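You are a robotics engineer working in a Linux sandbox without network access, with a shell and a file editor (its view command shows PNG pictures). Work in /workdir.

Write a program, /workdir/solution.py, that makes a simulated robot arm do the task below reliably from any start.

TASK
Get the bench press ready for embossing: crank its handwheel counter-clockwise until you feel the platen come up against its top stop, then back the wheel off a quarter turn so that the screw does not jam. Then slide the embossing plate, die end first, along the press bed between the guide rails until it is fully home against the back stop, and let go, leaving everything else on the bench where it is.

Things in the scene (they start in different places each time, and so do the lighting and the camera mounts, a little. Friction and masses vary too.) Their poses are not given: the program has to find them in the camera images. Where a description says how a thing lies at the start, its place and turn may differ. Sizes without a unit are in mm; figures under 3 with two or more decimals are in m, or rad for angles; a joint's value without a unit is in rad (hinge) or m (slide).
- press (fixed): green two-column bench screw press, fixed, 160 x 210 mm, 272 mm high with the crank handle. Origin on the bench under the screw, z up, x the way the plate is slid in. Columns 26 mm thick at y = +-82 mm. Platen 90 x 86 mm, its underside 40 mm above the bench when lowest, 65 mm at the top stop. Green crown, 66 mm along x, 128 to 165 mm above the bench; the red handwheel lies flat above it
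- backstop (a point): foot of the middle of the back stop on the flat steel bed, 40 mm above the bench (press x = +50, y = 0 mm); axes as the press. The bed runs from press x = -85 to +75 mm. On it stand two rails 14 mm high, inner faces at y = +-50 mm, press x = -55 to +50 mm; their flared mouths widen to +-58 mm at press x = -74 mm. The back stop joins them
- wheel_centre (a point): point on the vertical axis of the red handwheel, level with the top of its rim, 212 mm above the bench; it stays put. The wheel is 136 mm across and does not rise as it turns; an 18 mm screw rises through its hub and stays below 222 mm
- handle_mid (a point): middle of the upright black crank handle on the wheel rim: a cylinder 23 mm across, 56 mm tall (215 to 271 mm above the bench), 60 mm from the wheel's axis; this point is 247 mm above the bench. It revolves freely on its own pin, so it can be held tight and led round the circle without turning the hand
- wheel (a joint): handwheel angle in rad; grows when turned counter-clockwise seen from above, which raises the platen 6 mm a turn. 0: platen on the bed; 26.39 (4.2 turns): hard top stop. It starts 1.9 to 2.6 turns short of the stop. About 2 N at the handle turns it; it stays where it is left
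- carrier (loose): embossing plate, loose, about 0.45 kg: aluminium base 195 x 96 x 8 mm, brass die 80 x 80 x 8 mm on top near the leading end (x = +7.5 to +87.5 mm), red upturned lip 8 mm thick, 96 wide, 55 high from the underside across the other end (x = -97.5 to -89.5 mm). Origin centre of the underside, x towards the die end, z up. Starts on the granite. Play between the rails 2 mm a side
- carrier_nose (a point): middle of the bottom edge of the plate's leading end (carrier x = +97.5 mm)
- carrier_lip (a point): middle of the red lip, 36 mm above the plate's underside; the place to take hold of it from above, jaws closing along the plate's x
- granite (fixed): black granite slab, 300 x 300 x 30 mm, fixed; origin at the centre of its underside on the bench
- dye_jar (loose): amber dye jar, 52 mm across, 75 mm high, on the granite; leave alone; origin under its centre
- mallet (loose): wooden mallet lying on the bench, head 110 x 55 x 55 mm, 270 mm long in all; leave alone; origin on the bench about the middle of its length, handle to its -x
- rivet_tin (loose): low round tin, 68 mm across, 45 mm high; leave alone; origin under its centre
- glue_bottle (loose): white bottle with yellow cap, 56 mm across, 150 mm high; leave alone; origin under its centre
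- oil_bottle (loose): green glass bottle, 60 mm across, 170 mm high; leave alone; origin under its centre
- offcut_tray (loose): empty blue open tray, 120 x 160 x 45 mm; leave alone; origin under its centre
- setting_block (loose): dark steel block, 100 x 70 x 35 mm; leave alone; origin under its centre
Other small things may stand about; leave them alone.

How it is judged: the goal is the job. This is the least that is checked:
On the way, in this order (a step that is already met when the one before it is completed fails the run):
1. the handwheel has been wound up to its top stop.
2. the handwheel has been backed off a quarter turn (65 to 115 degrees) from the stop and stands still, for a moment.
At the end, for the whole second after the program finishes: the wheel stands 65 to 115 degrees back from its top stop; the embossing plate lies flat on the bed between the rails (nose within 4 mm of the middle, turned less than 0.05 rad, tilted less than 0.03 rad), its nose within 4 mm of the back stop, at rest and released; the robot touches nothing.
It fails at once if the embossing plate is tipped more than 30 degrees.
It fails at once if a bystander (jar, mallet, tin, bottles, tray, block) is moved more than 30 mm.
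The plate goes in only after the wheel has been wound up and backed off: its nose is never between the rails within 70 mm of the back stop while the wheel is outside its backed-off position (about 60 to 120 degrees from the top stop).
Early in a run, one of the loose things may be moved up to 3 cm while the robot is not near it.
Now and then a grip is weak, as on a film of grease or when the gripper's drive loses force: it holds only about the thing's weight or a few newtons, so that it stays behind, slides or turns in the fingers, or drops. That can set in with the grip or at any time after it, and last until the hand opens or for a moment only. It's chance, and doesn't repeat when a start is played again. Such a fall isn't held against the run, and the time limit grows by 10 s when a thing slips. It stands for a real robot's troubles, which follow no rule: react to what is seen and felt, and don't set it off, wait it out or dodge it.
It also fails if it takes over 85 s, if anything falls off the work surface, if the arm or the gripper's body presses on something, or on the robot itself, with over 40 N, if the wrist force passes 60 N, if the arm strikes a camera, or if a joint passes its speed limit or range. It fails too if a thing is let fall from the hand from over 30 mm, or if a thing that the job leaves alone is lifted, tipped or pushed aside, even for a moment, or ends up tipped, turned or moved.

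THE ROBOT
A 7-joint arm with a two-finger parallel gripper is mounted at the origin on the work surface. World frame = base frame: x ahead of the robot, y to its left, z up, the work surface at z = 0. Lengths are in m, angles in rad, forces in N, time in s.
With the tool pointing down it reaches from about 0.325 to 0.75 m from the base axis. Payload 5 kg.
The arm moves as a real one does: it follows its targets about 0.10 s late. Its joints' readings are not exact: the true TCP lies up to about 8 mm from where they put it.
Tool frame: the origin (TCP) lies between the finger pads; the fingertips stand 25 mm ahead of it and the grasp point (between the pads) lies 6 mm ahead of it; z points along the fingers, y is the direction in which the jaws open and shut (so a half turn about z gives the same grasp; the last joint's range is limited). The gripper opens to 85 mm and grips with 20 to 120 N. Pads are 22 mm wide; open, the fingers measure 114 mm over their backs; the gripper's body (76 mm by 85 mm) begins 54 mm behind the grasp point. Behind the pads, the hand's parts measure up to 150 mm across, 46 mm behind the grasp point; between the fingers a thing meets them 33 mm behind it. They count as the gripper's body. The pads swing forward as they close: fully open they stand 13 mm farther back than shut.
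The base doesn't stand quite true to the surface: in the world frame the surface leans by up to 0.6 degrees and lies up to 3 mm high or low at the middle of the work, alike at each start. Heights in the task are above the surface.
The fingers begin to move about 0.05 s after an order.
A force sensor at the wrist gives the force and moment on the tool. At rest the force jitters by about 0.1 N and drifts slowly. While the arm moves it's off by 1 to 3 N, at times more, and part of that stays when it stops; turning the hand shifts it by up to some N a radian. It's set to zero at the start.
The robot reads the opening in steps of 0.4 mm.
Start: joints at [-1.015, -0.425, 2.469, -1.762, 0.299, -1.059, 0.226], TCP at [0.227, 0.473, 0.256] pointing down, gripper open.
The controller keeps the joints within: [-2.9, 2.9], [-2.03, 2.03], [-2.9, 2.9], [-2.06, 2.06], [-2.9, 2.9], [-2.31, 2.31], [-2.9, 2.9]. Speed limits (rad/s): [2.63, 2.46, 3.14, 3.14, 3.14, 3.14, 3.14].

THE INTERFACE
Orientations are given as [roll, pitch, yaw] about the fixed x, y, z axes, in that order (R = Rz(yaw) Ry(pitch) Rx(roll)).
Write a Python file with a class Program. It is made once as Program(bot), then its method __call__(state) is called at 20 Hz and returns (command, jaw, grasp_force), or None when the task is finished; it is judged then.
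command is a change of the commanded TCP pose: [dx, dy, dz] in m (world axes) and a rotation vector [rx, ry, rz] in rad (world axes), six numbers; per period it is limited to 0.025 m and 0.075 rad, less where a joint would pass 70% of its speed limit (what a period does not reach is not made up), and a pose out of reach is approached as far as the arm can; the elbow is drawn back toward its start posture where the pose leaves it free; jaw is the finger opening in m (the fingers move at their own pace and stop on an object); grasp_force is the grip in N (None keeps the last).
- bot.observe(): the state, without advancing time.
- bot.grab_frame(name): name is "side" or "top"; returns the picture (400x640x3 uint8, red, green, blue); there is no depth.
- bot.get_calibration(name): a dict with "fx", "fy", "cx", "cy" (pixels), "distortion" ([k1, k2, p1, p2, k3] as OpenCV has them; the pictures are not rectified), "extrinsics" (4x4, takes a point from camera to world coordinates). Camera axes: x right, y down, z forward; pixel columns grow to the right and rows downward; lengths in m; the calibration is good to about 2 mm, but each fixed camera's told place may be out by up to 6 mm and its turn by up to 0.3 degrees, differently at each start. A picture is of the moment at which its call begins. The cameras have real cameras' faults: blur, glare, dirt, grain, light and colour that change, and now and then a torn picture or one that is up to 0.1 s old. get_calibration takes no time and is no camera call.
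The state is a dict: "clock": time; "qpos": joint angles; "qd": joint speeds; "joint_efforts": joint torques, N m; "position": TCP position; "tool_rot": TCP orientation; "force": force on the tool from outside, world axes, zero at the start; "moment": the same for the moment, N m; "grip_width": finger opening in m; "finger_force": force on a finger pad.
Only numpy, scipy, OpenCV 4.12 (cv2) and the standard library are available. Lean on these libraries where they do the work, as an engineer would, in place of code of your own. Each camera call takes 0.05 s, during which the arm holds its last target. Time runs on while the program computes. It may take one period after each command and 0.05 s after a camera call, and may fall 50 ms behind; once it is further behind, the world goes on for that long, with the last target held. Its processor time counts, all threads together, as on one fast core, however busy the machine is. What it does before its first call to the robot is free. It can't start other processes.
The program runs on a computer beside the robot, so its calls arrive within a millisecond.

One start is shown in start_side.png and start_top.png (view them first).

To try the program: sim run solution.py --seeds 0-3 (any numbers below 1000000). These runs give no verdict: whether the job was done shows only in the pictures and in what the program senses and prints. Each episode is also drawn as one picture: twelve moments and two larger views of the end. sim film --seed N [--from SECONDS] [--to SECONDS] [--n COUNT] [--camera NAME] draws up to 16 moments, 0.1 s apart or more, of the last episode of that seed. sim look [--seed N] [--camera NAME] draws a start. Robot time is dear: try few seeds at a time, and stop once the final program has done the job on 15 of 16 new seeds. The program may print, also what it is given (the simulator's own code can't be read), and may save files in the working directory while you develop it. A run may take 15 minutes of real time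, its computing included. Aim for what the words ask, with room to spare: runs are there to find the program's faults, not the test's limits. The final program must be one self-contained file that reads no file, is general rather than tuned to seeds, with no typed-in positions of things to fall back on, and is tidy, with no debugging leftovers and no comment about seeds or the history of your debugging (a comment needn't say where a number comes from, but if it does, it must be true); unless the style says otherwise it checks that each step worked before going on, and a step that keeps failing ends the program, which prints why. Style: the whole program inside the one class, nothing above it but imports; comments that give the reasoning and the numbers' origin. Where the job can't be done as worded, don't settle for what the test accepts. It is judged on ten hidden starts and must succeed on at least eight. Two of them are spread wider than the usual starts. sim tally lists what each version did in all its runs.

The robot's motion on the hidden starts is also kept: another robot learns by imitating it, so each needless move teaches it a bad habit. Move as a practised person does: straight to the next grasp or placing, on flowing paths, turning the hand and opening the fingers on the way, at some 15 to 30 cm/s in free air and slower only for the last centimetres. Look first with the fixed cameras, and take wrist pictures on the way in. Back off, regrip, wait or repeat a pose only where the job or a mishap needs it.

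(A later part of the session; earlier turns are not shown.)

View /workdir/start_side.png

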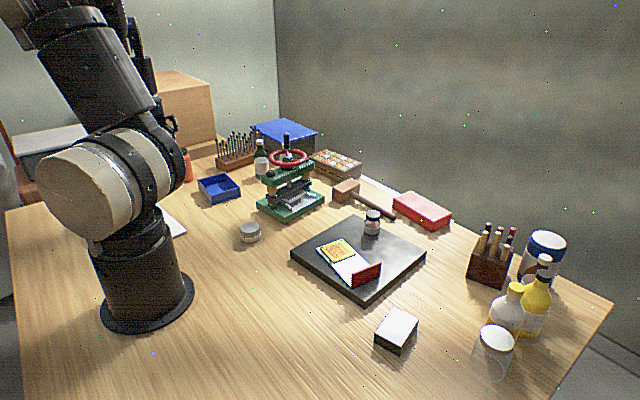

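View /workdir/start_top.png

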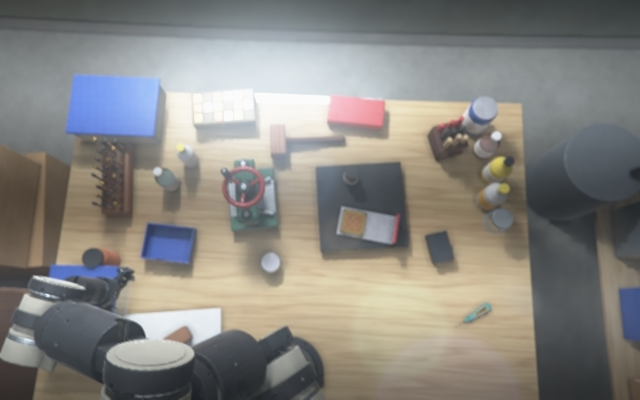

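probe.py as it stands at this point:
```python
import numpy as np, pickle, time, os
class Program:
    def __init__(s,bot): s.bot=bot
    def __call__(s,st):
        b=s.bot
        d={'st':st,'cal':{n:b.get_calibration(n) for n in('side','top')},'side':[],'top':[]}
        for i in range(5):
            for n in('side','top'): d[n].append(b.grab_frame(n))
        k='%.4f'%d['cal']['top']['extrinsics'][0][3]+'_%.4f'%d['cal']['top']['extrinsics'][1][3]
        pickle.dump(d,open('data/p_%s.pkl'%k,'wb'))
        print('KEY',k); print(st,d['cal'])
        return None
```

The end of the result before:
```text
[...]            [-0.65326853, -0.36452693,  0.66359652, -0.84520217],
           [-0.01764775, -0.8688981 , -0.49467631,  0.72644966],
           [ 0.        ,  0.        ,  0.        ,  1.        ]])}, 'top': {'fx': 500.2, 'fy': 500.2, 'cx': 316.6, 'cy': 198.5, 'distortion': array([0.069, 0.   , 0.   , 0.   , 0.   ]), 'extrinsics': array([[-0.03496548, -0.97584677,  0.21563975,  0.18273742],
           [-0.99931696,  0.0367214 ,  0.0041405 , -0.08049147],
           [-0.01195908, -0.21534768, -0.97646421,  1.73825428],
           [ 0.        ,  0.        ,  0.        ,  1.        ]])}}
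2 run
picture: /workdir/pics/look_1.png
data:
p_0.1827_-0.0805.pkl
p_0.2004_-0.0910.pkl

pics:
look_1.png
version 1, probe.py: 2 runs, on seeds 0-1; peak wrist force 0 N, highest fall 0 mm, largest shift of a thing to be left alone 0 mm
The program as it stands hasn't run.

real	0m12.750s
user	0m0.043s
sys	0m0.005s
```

```bash
cd /workdir; sed -i 's/; print(st,d\[.cal.\])//' probe.py; sim run probe.py --seeds 2-11 | grep -E "seed|KEY" | paste - - | tee keys.txt
mv data/p_0.2004_-0.0910.pkl data/s0.pkl; mv data/p_0.1827_-0.0805.pkl data/s1.pkl
awk '{gsub(":","",$2); system("mv data/p_"$NF".pkl data/s"$2".pkl")}' keys.txt
cat > v.py <<'E'
import pickle,cv2,numpy as np
D=[pickle.load(open(f'data/s{i}.pkl','rb')) for i in range(12)]
for n in('top','side'):
    im=np.vstack([np.hstack([D[r*3+c][n][0] for c in range(3)]) for r in range(4)])
    cv2.imwrite(f'pics/all_{n}.png',im[...,::-1])
E
python3 v.py
```

View /workdir/pics/all_top.png

View /workdir/pics/all_side.png

```text
seed 2: ran (1.8 s)	    KEY 0.1941_-0.0635
seed 3: ran (1.8 s)	    KEY 0.2071_-0.0803
seed 4: ran (1.8 s)	    KEY 0.1838_-0.0936
seed 5: ran (1.8 s)	    KEY 0.1928_-0.0686
seed 6: ran (1.8 s)	    KEY 0.2199_-0.0946
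seed 7: ran (1.8 s)	    KEY 0.1797_-0.0899
seed 8: ran (1.8 s)	    KEY 0.2147_-0.0720
seed 9: ran (1.8 s)	    KEY 0.1931_-0.0812
seed 10: ran (1.8 s)	    KEY 0.2194_-0.0902
seed 11: ran (1.8 s)	    KEY 0.1896_-0.0887
```

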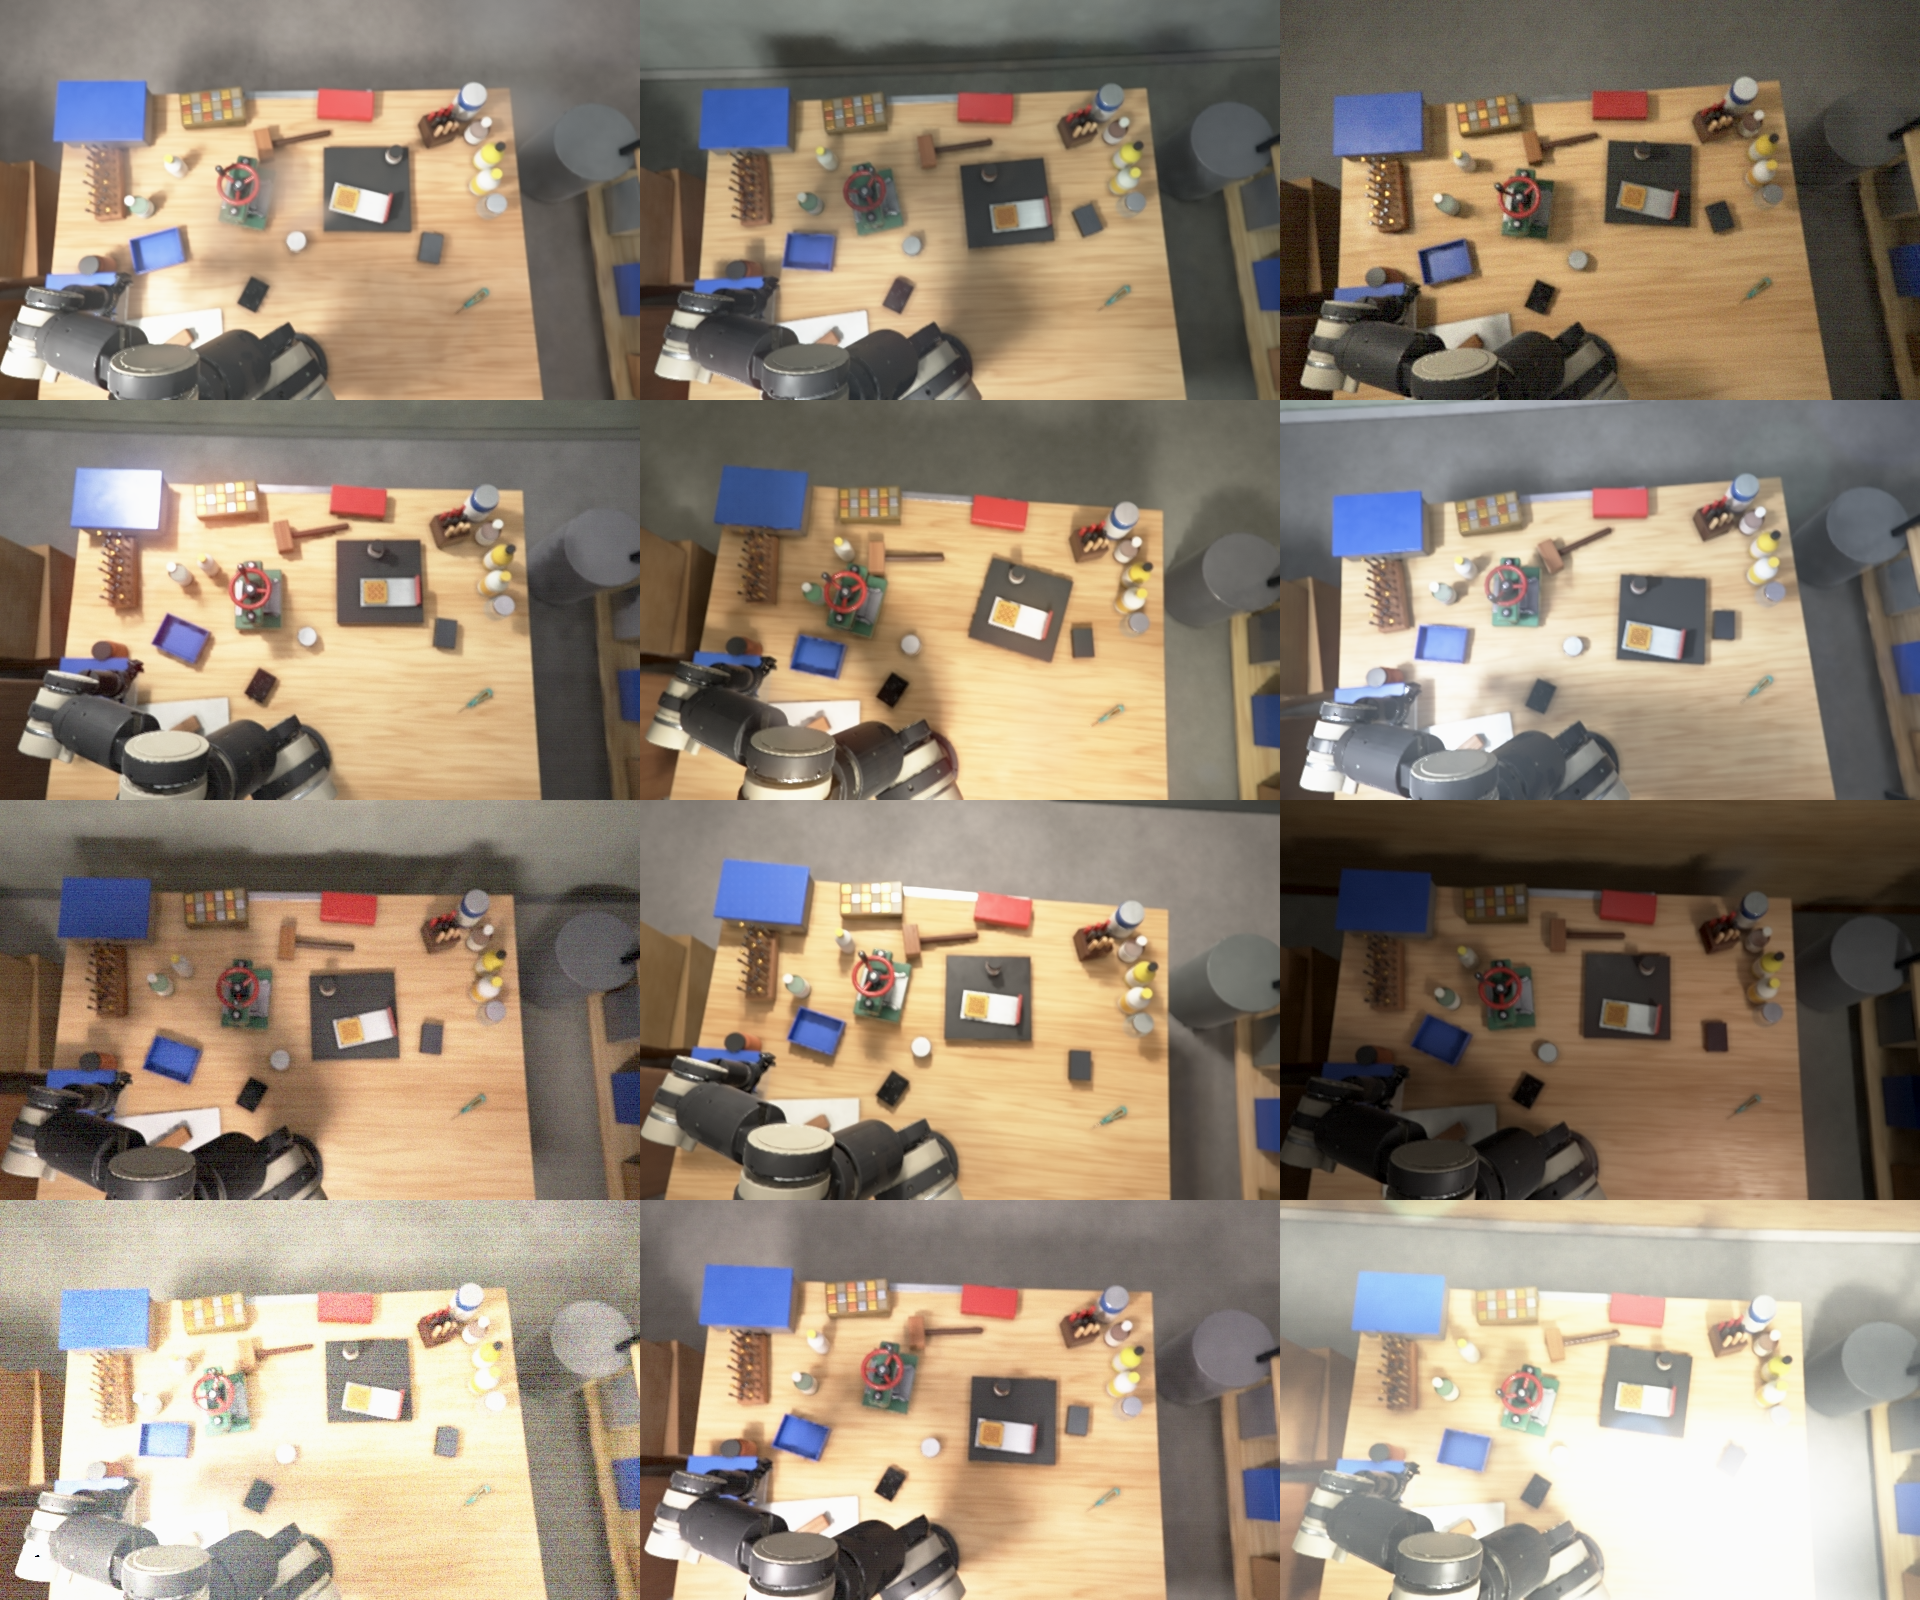

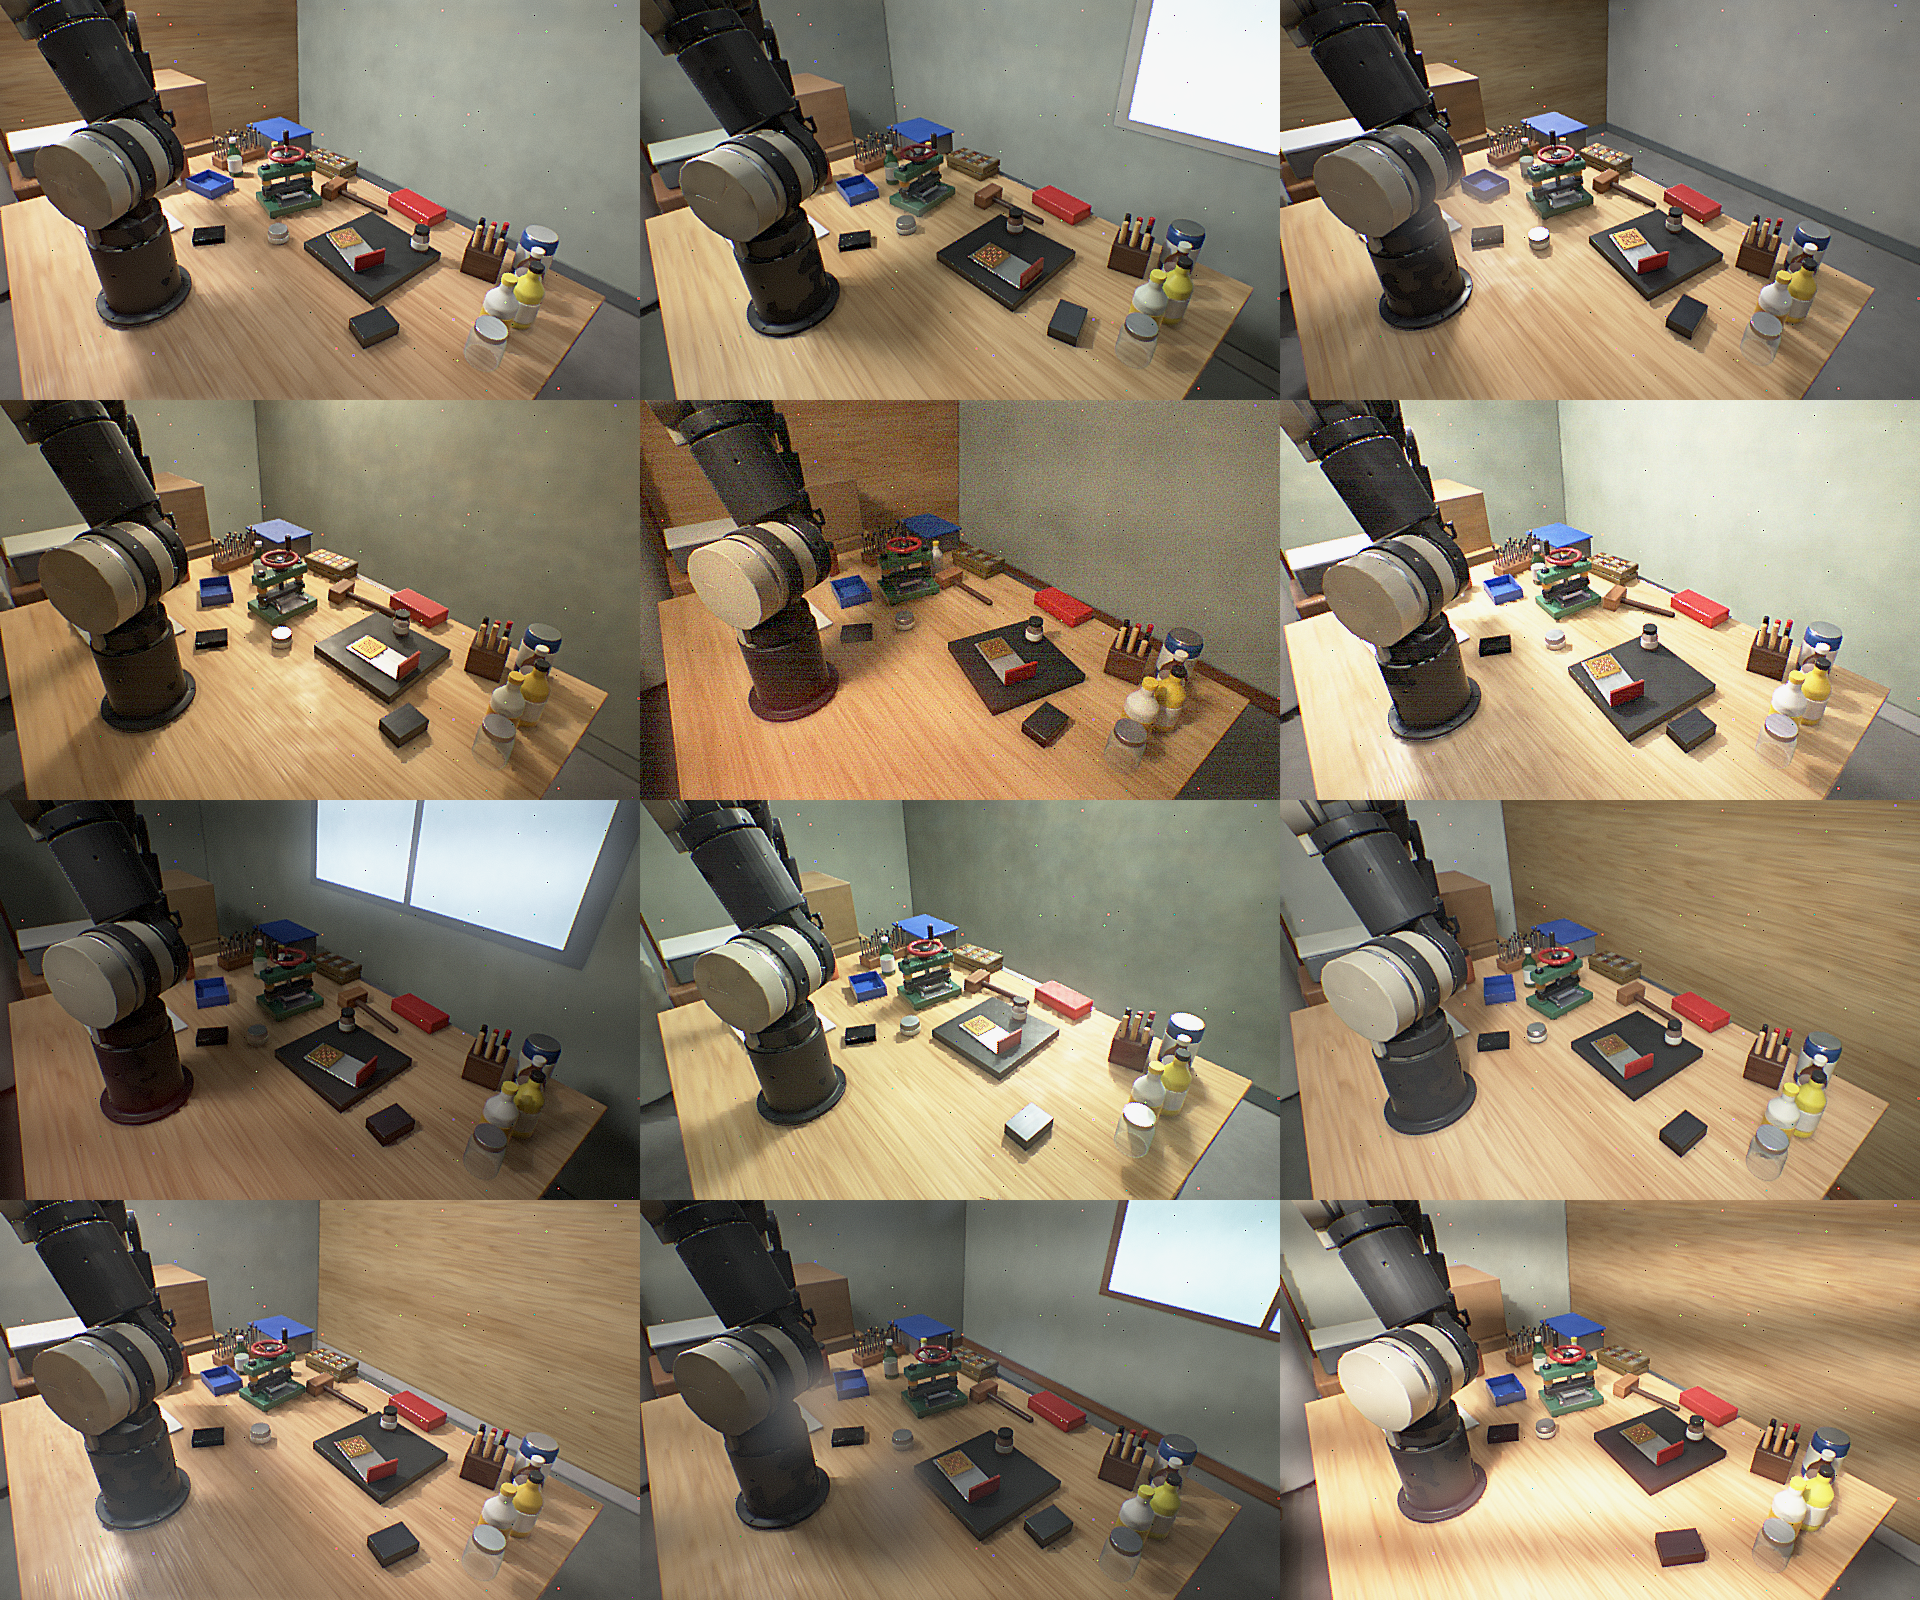

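```bash
cd /workdir; cat > com.py <<'E'
import pickle,cv2,numpy as np
def load(i): return pickle.load(open(f'data/s{i}.pkl','rb'))
def proj(c,P):
    T=np.linalg.inv(c['extrinsics']);K=np.array([[c['fx'],0,c['cx']],[0,c['fy'],c['cy']],[0,0,1]])
    P=np.asarray(P,float).reshape(-1,3)@T[:3,:3].T+T[:3,3]
    return cv2.projectPoints(P,np.zeros(3),np.zeros(3),K,c['distortion'])[0].reshape(-1,2)
def crop(im,uv,h,s):
    return cv2.resize(cv2.getRectSubPix(im,(2*h,2*h),(round(uv[0])-.5,round(uv[1])-.5)),None,fx=s,fy=s,interpolation=cv2.INTER_CUBIC)
def grid(L,n): 
    while len(L)%n: L.append(L[0]*0)
    return np.vstack([np.hstack(L[i:i+n]) for i in range(0,len(L),n)])
E
cat > v.py <<'E'
from com import *
D=[load(i) for i in range(12)]
for n in('top','side'):
  for nm,P in(('press',(.56,.17,.12)),('plate',(.51,-.25,.03))):
    L=[crop(np.mean(d[n],0).astype(np.uint8),proj(d['cal'][n],P)[0],60,4) for d in D]
    cv2.imwrite(f'pics/{nm}_{n}.png',grid(L,4)[...,::-1])
for d in D: print([np.round([f.mean() for f in d[n]],1) for n in('top','side')])
E
python3 v.py
```

View /workdir/pics/press_top.png

View /workdir/pics/press_side.png

View /workdir/pics/plate_side.png

View /workdir/pics/plate_top.png

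```text
[array([142.1, 142.1, 142.1, 142.1, 142.1]), array([122.3, 122.4, 122.4, 122.4, 122.4])]
[array([110.8, 110.8, 110.8, 110.8, 110.8]), array([120.1, 120.3, 120.8, 120.9, 120.5])]
[array([98. , 98.3, 98.4, 98.3, 98. ]), array([116.1, 116.1, 116.1, 116.1, 116.2])]
[array([135.6, 135.7, 135.5, 135.4, 135.5]), array([110.7, 110.7, 110.7, 110.7, 110.7])]
[array([124.7, 125.4, 125.4, 124.6, 124.2]), array([108.9, 109.1, 109.5, 109.8, 109.4])]
[array([142.9, 142.9, 142.9, 142.9, 142.9]), array([168.7, 168.8, 168.7, 168.7, 168.6])]
[array([117.5, 116.6, 116.4, 117. , 117.6]), array([87.8, 88.8, 89.3, 89.2, 89.3])]
[array([142.2, 142.2, 142.1, 142. , 142.1]), array([136.7, 136.8, 137.4, 137.8, 137.6])]
[array([59. , 58.5, 57.7, 57.6, 58.2]), array([128.2, 128.2, 128.2, 128.2, 128.2])]
[array([191.6, 191.4, 191.5, 191.6, 191.4]), array([122. , 121.7, 121.5, 121.5, 121.8])]
[array([142.2, 142.3, 142.3, 142.3, 142.3]), array([101.1, 102.6, 102. , 101.4, 101.7])]
[array([201.2, 194.7, 189.6, 194.4, 204.2]), array([148.1, 147.2, 151.5, 156.2, 155. ])]
```

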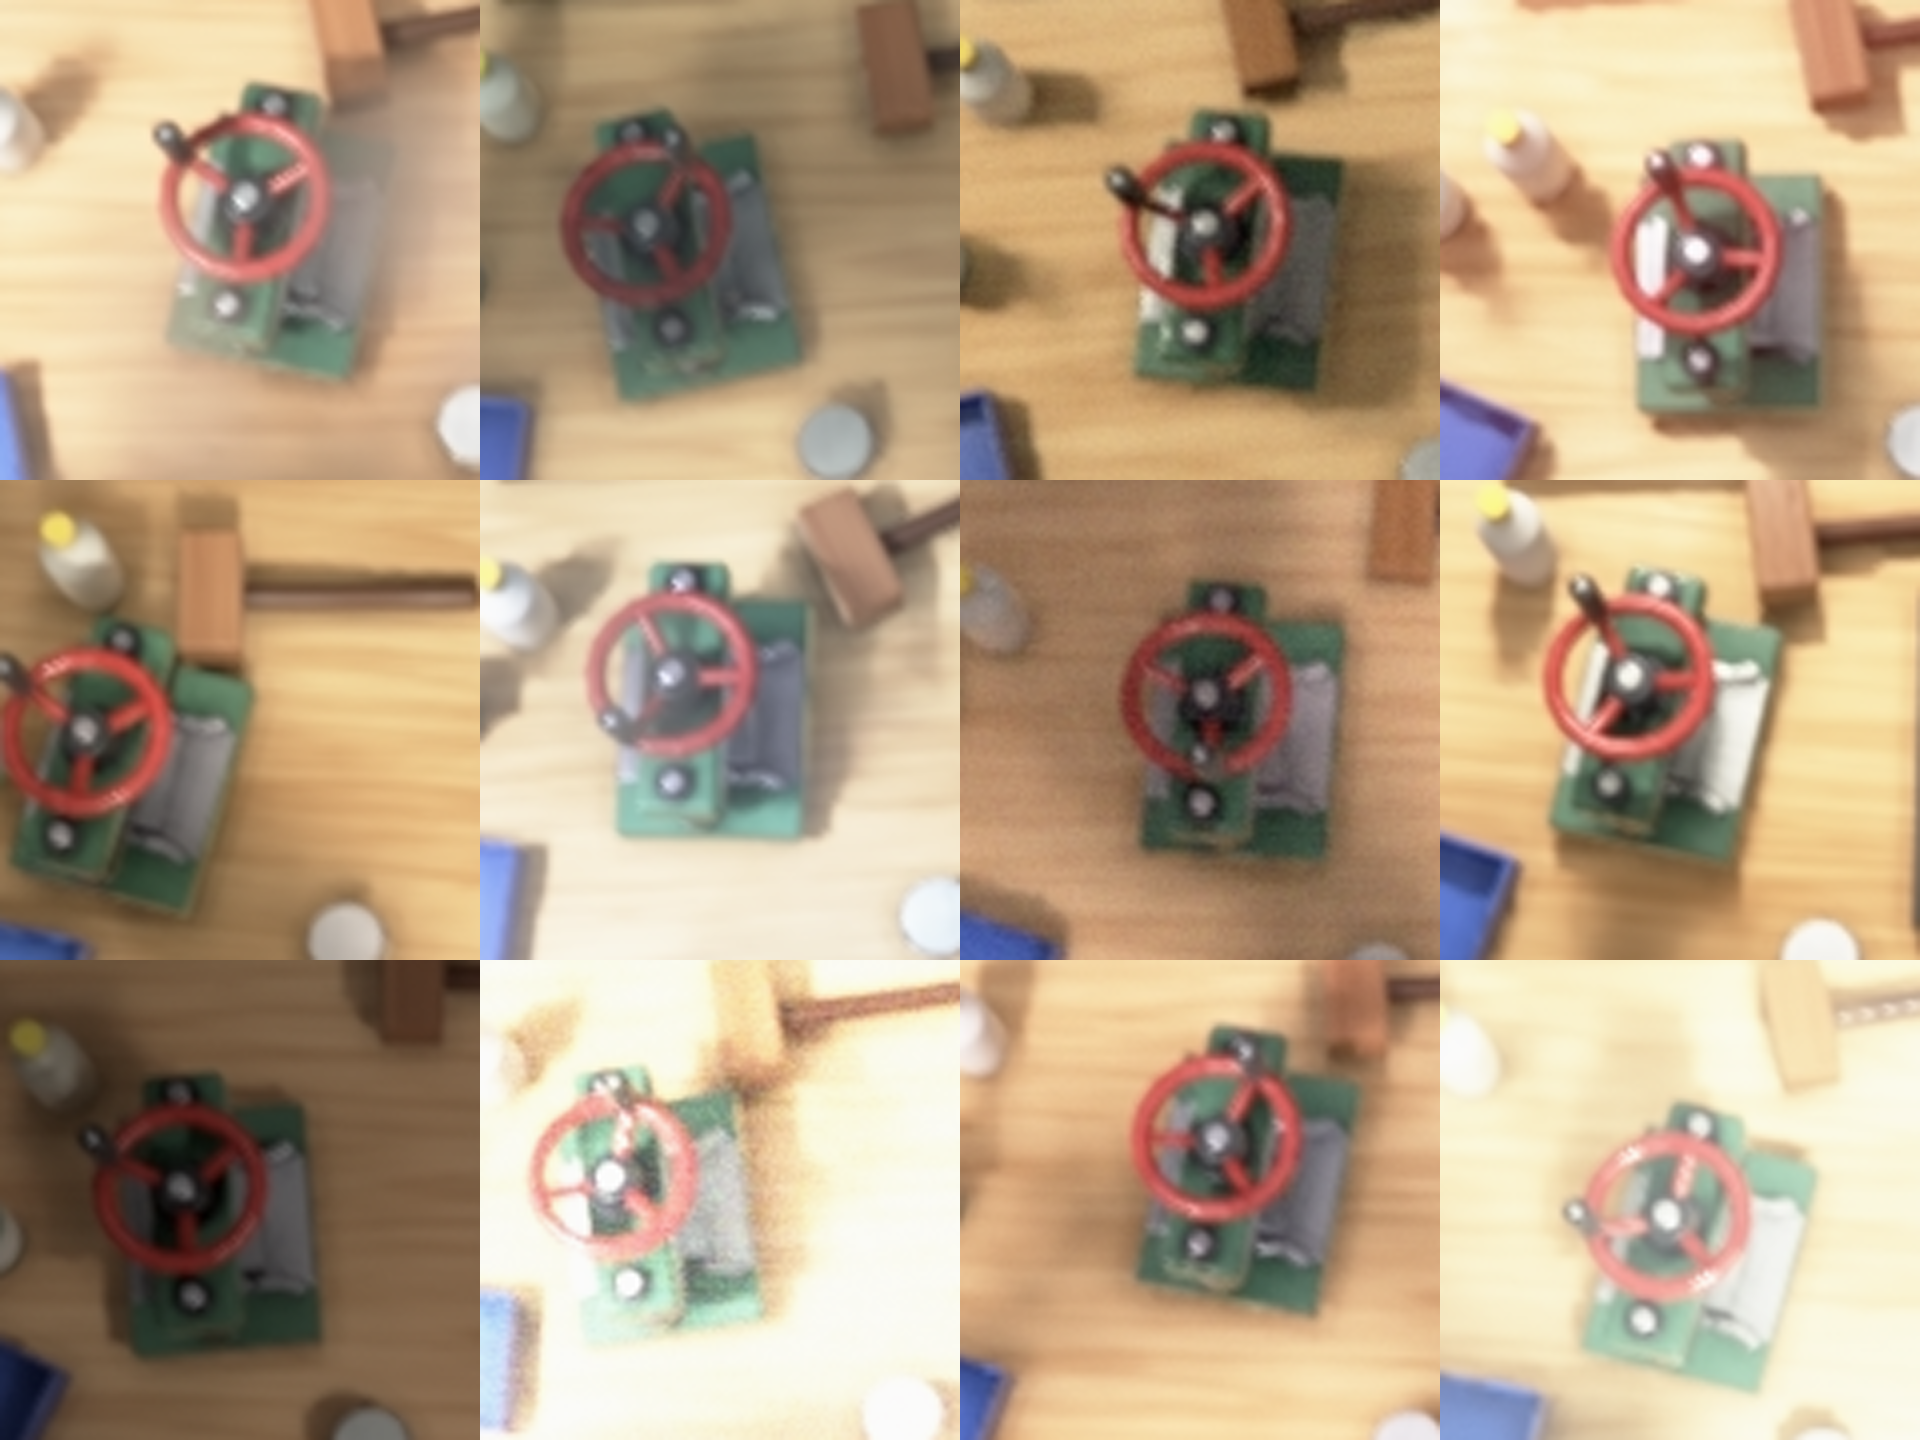

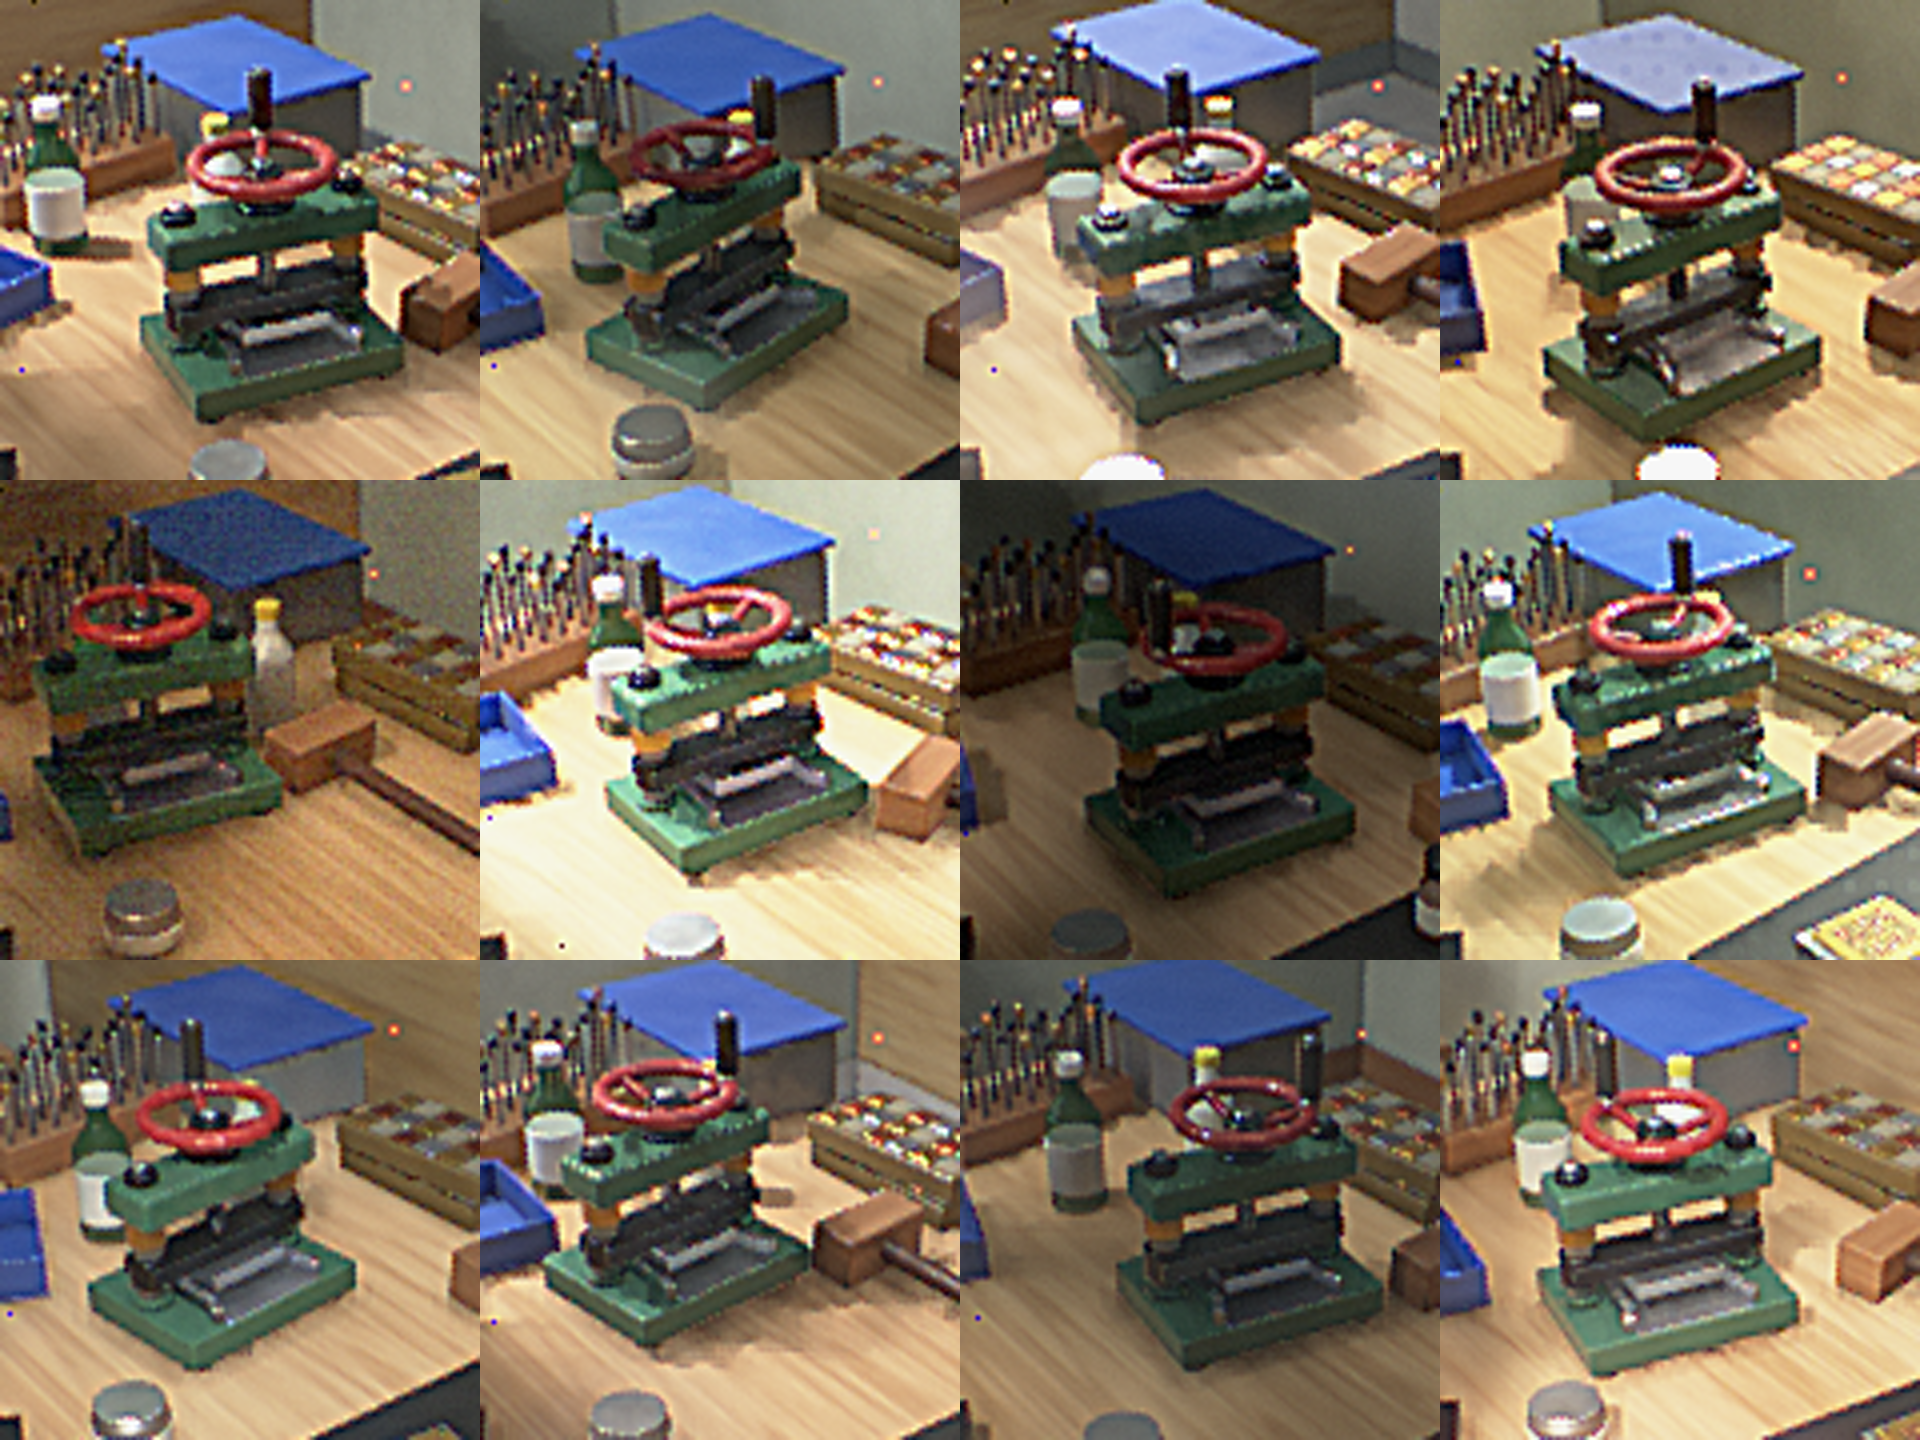

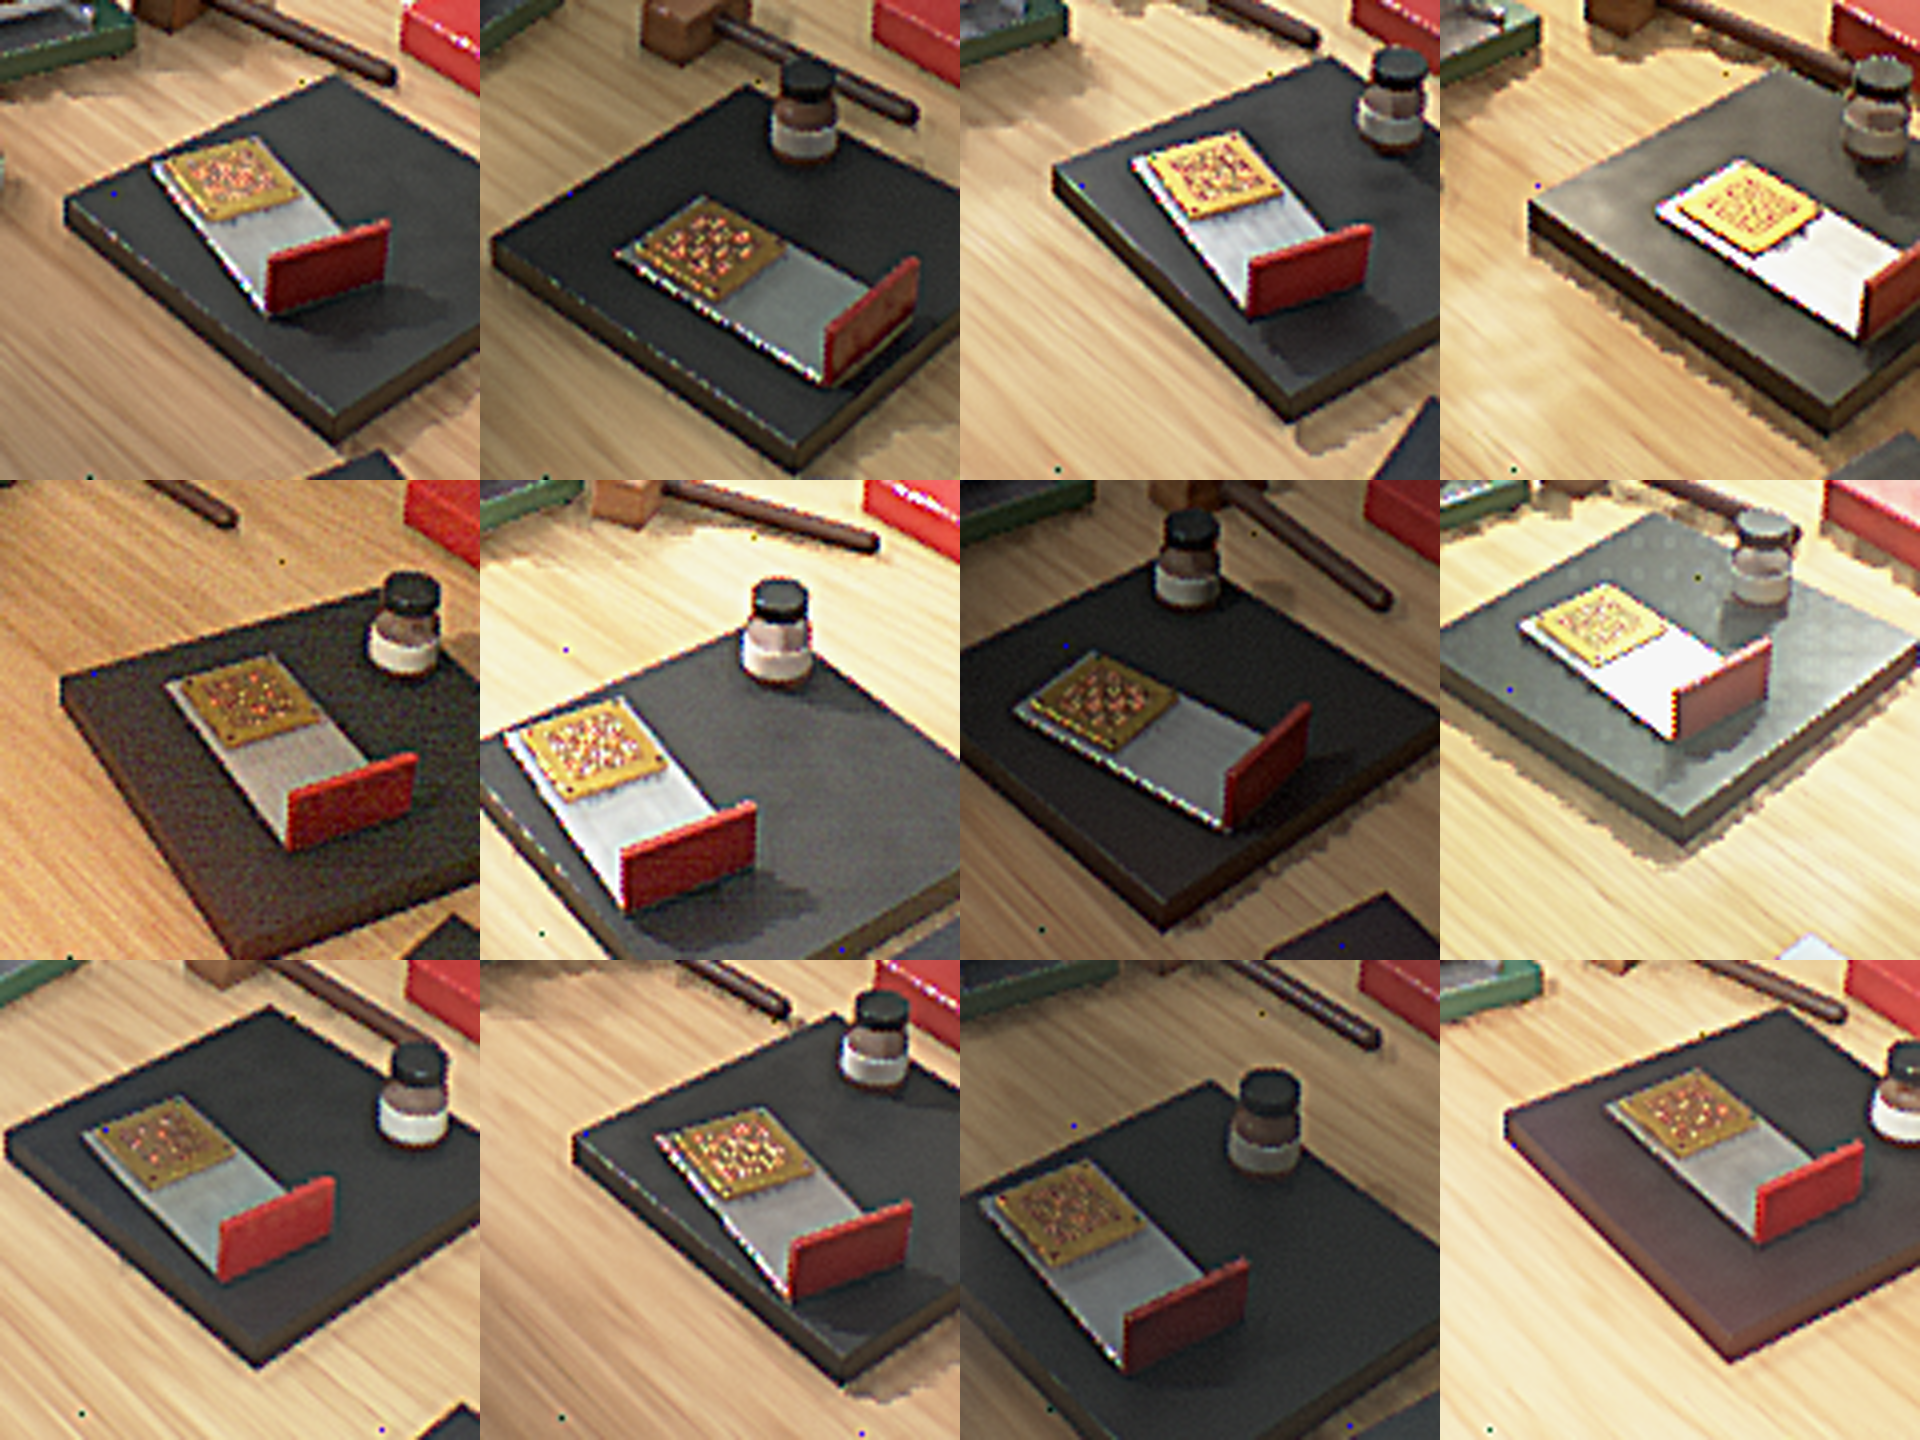

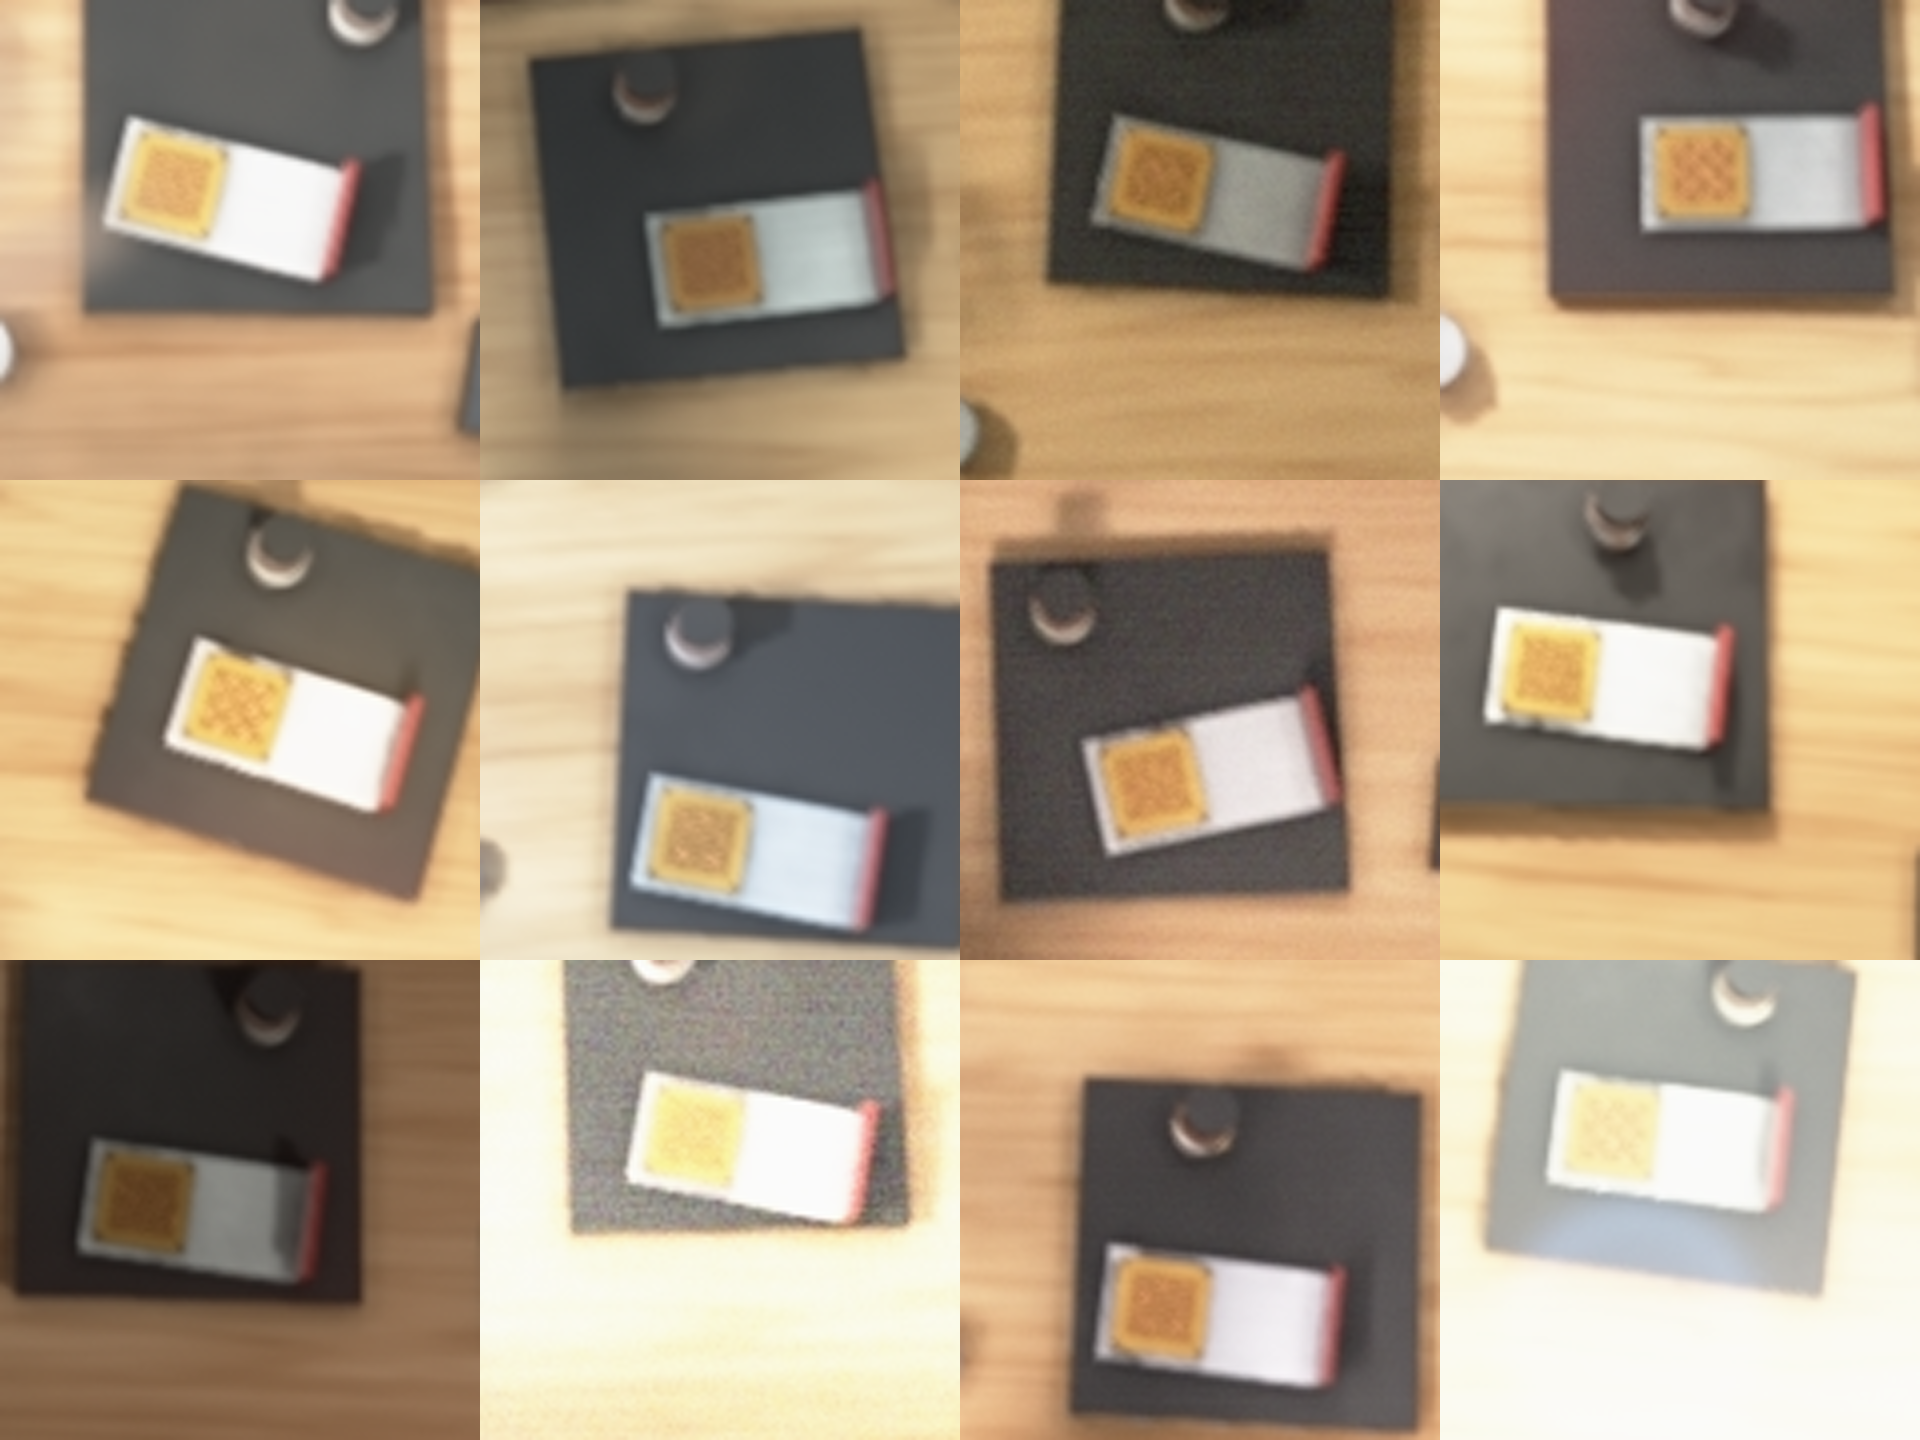

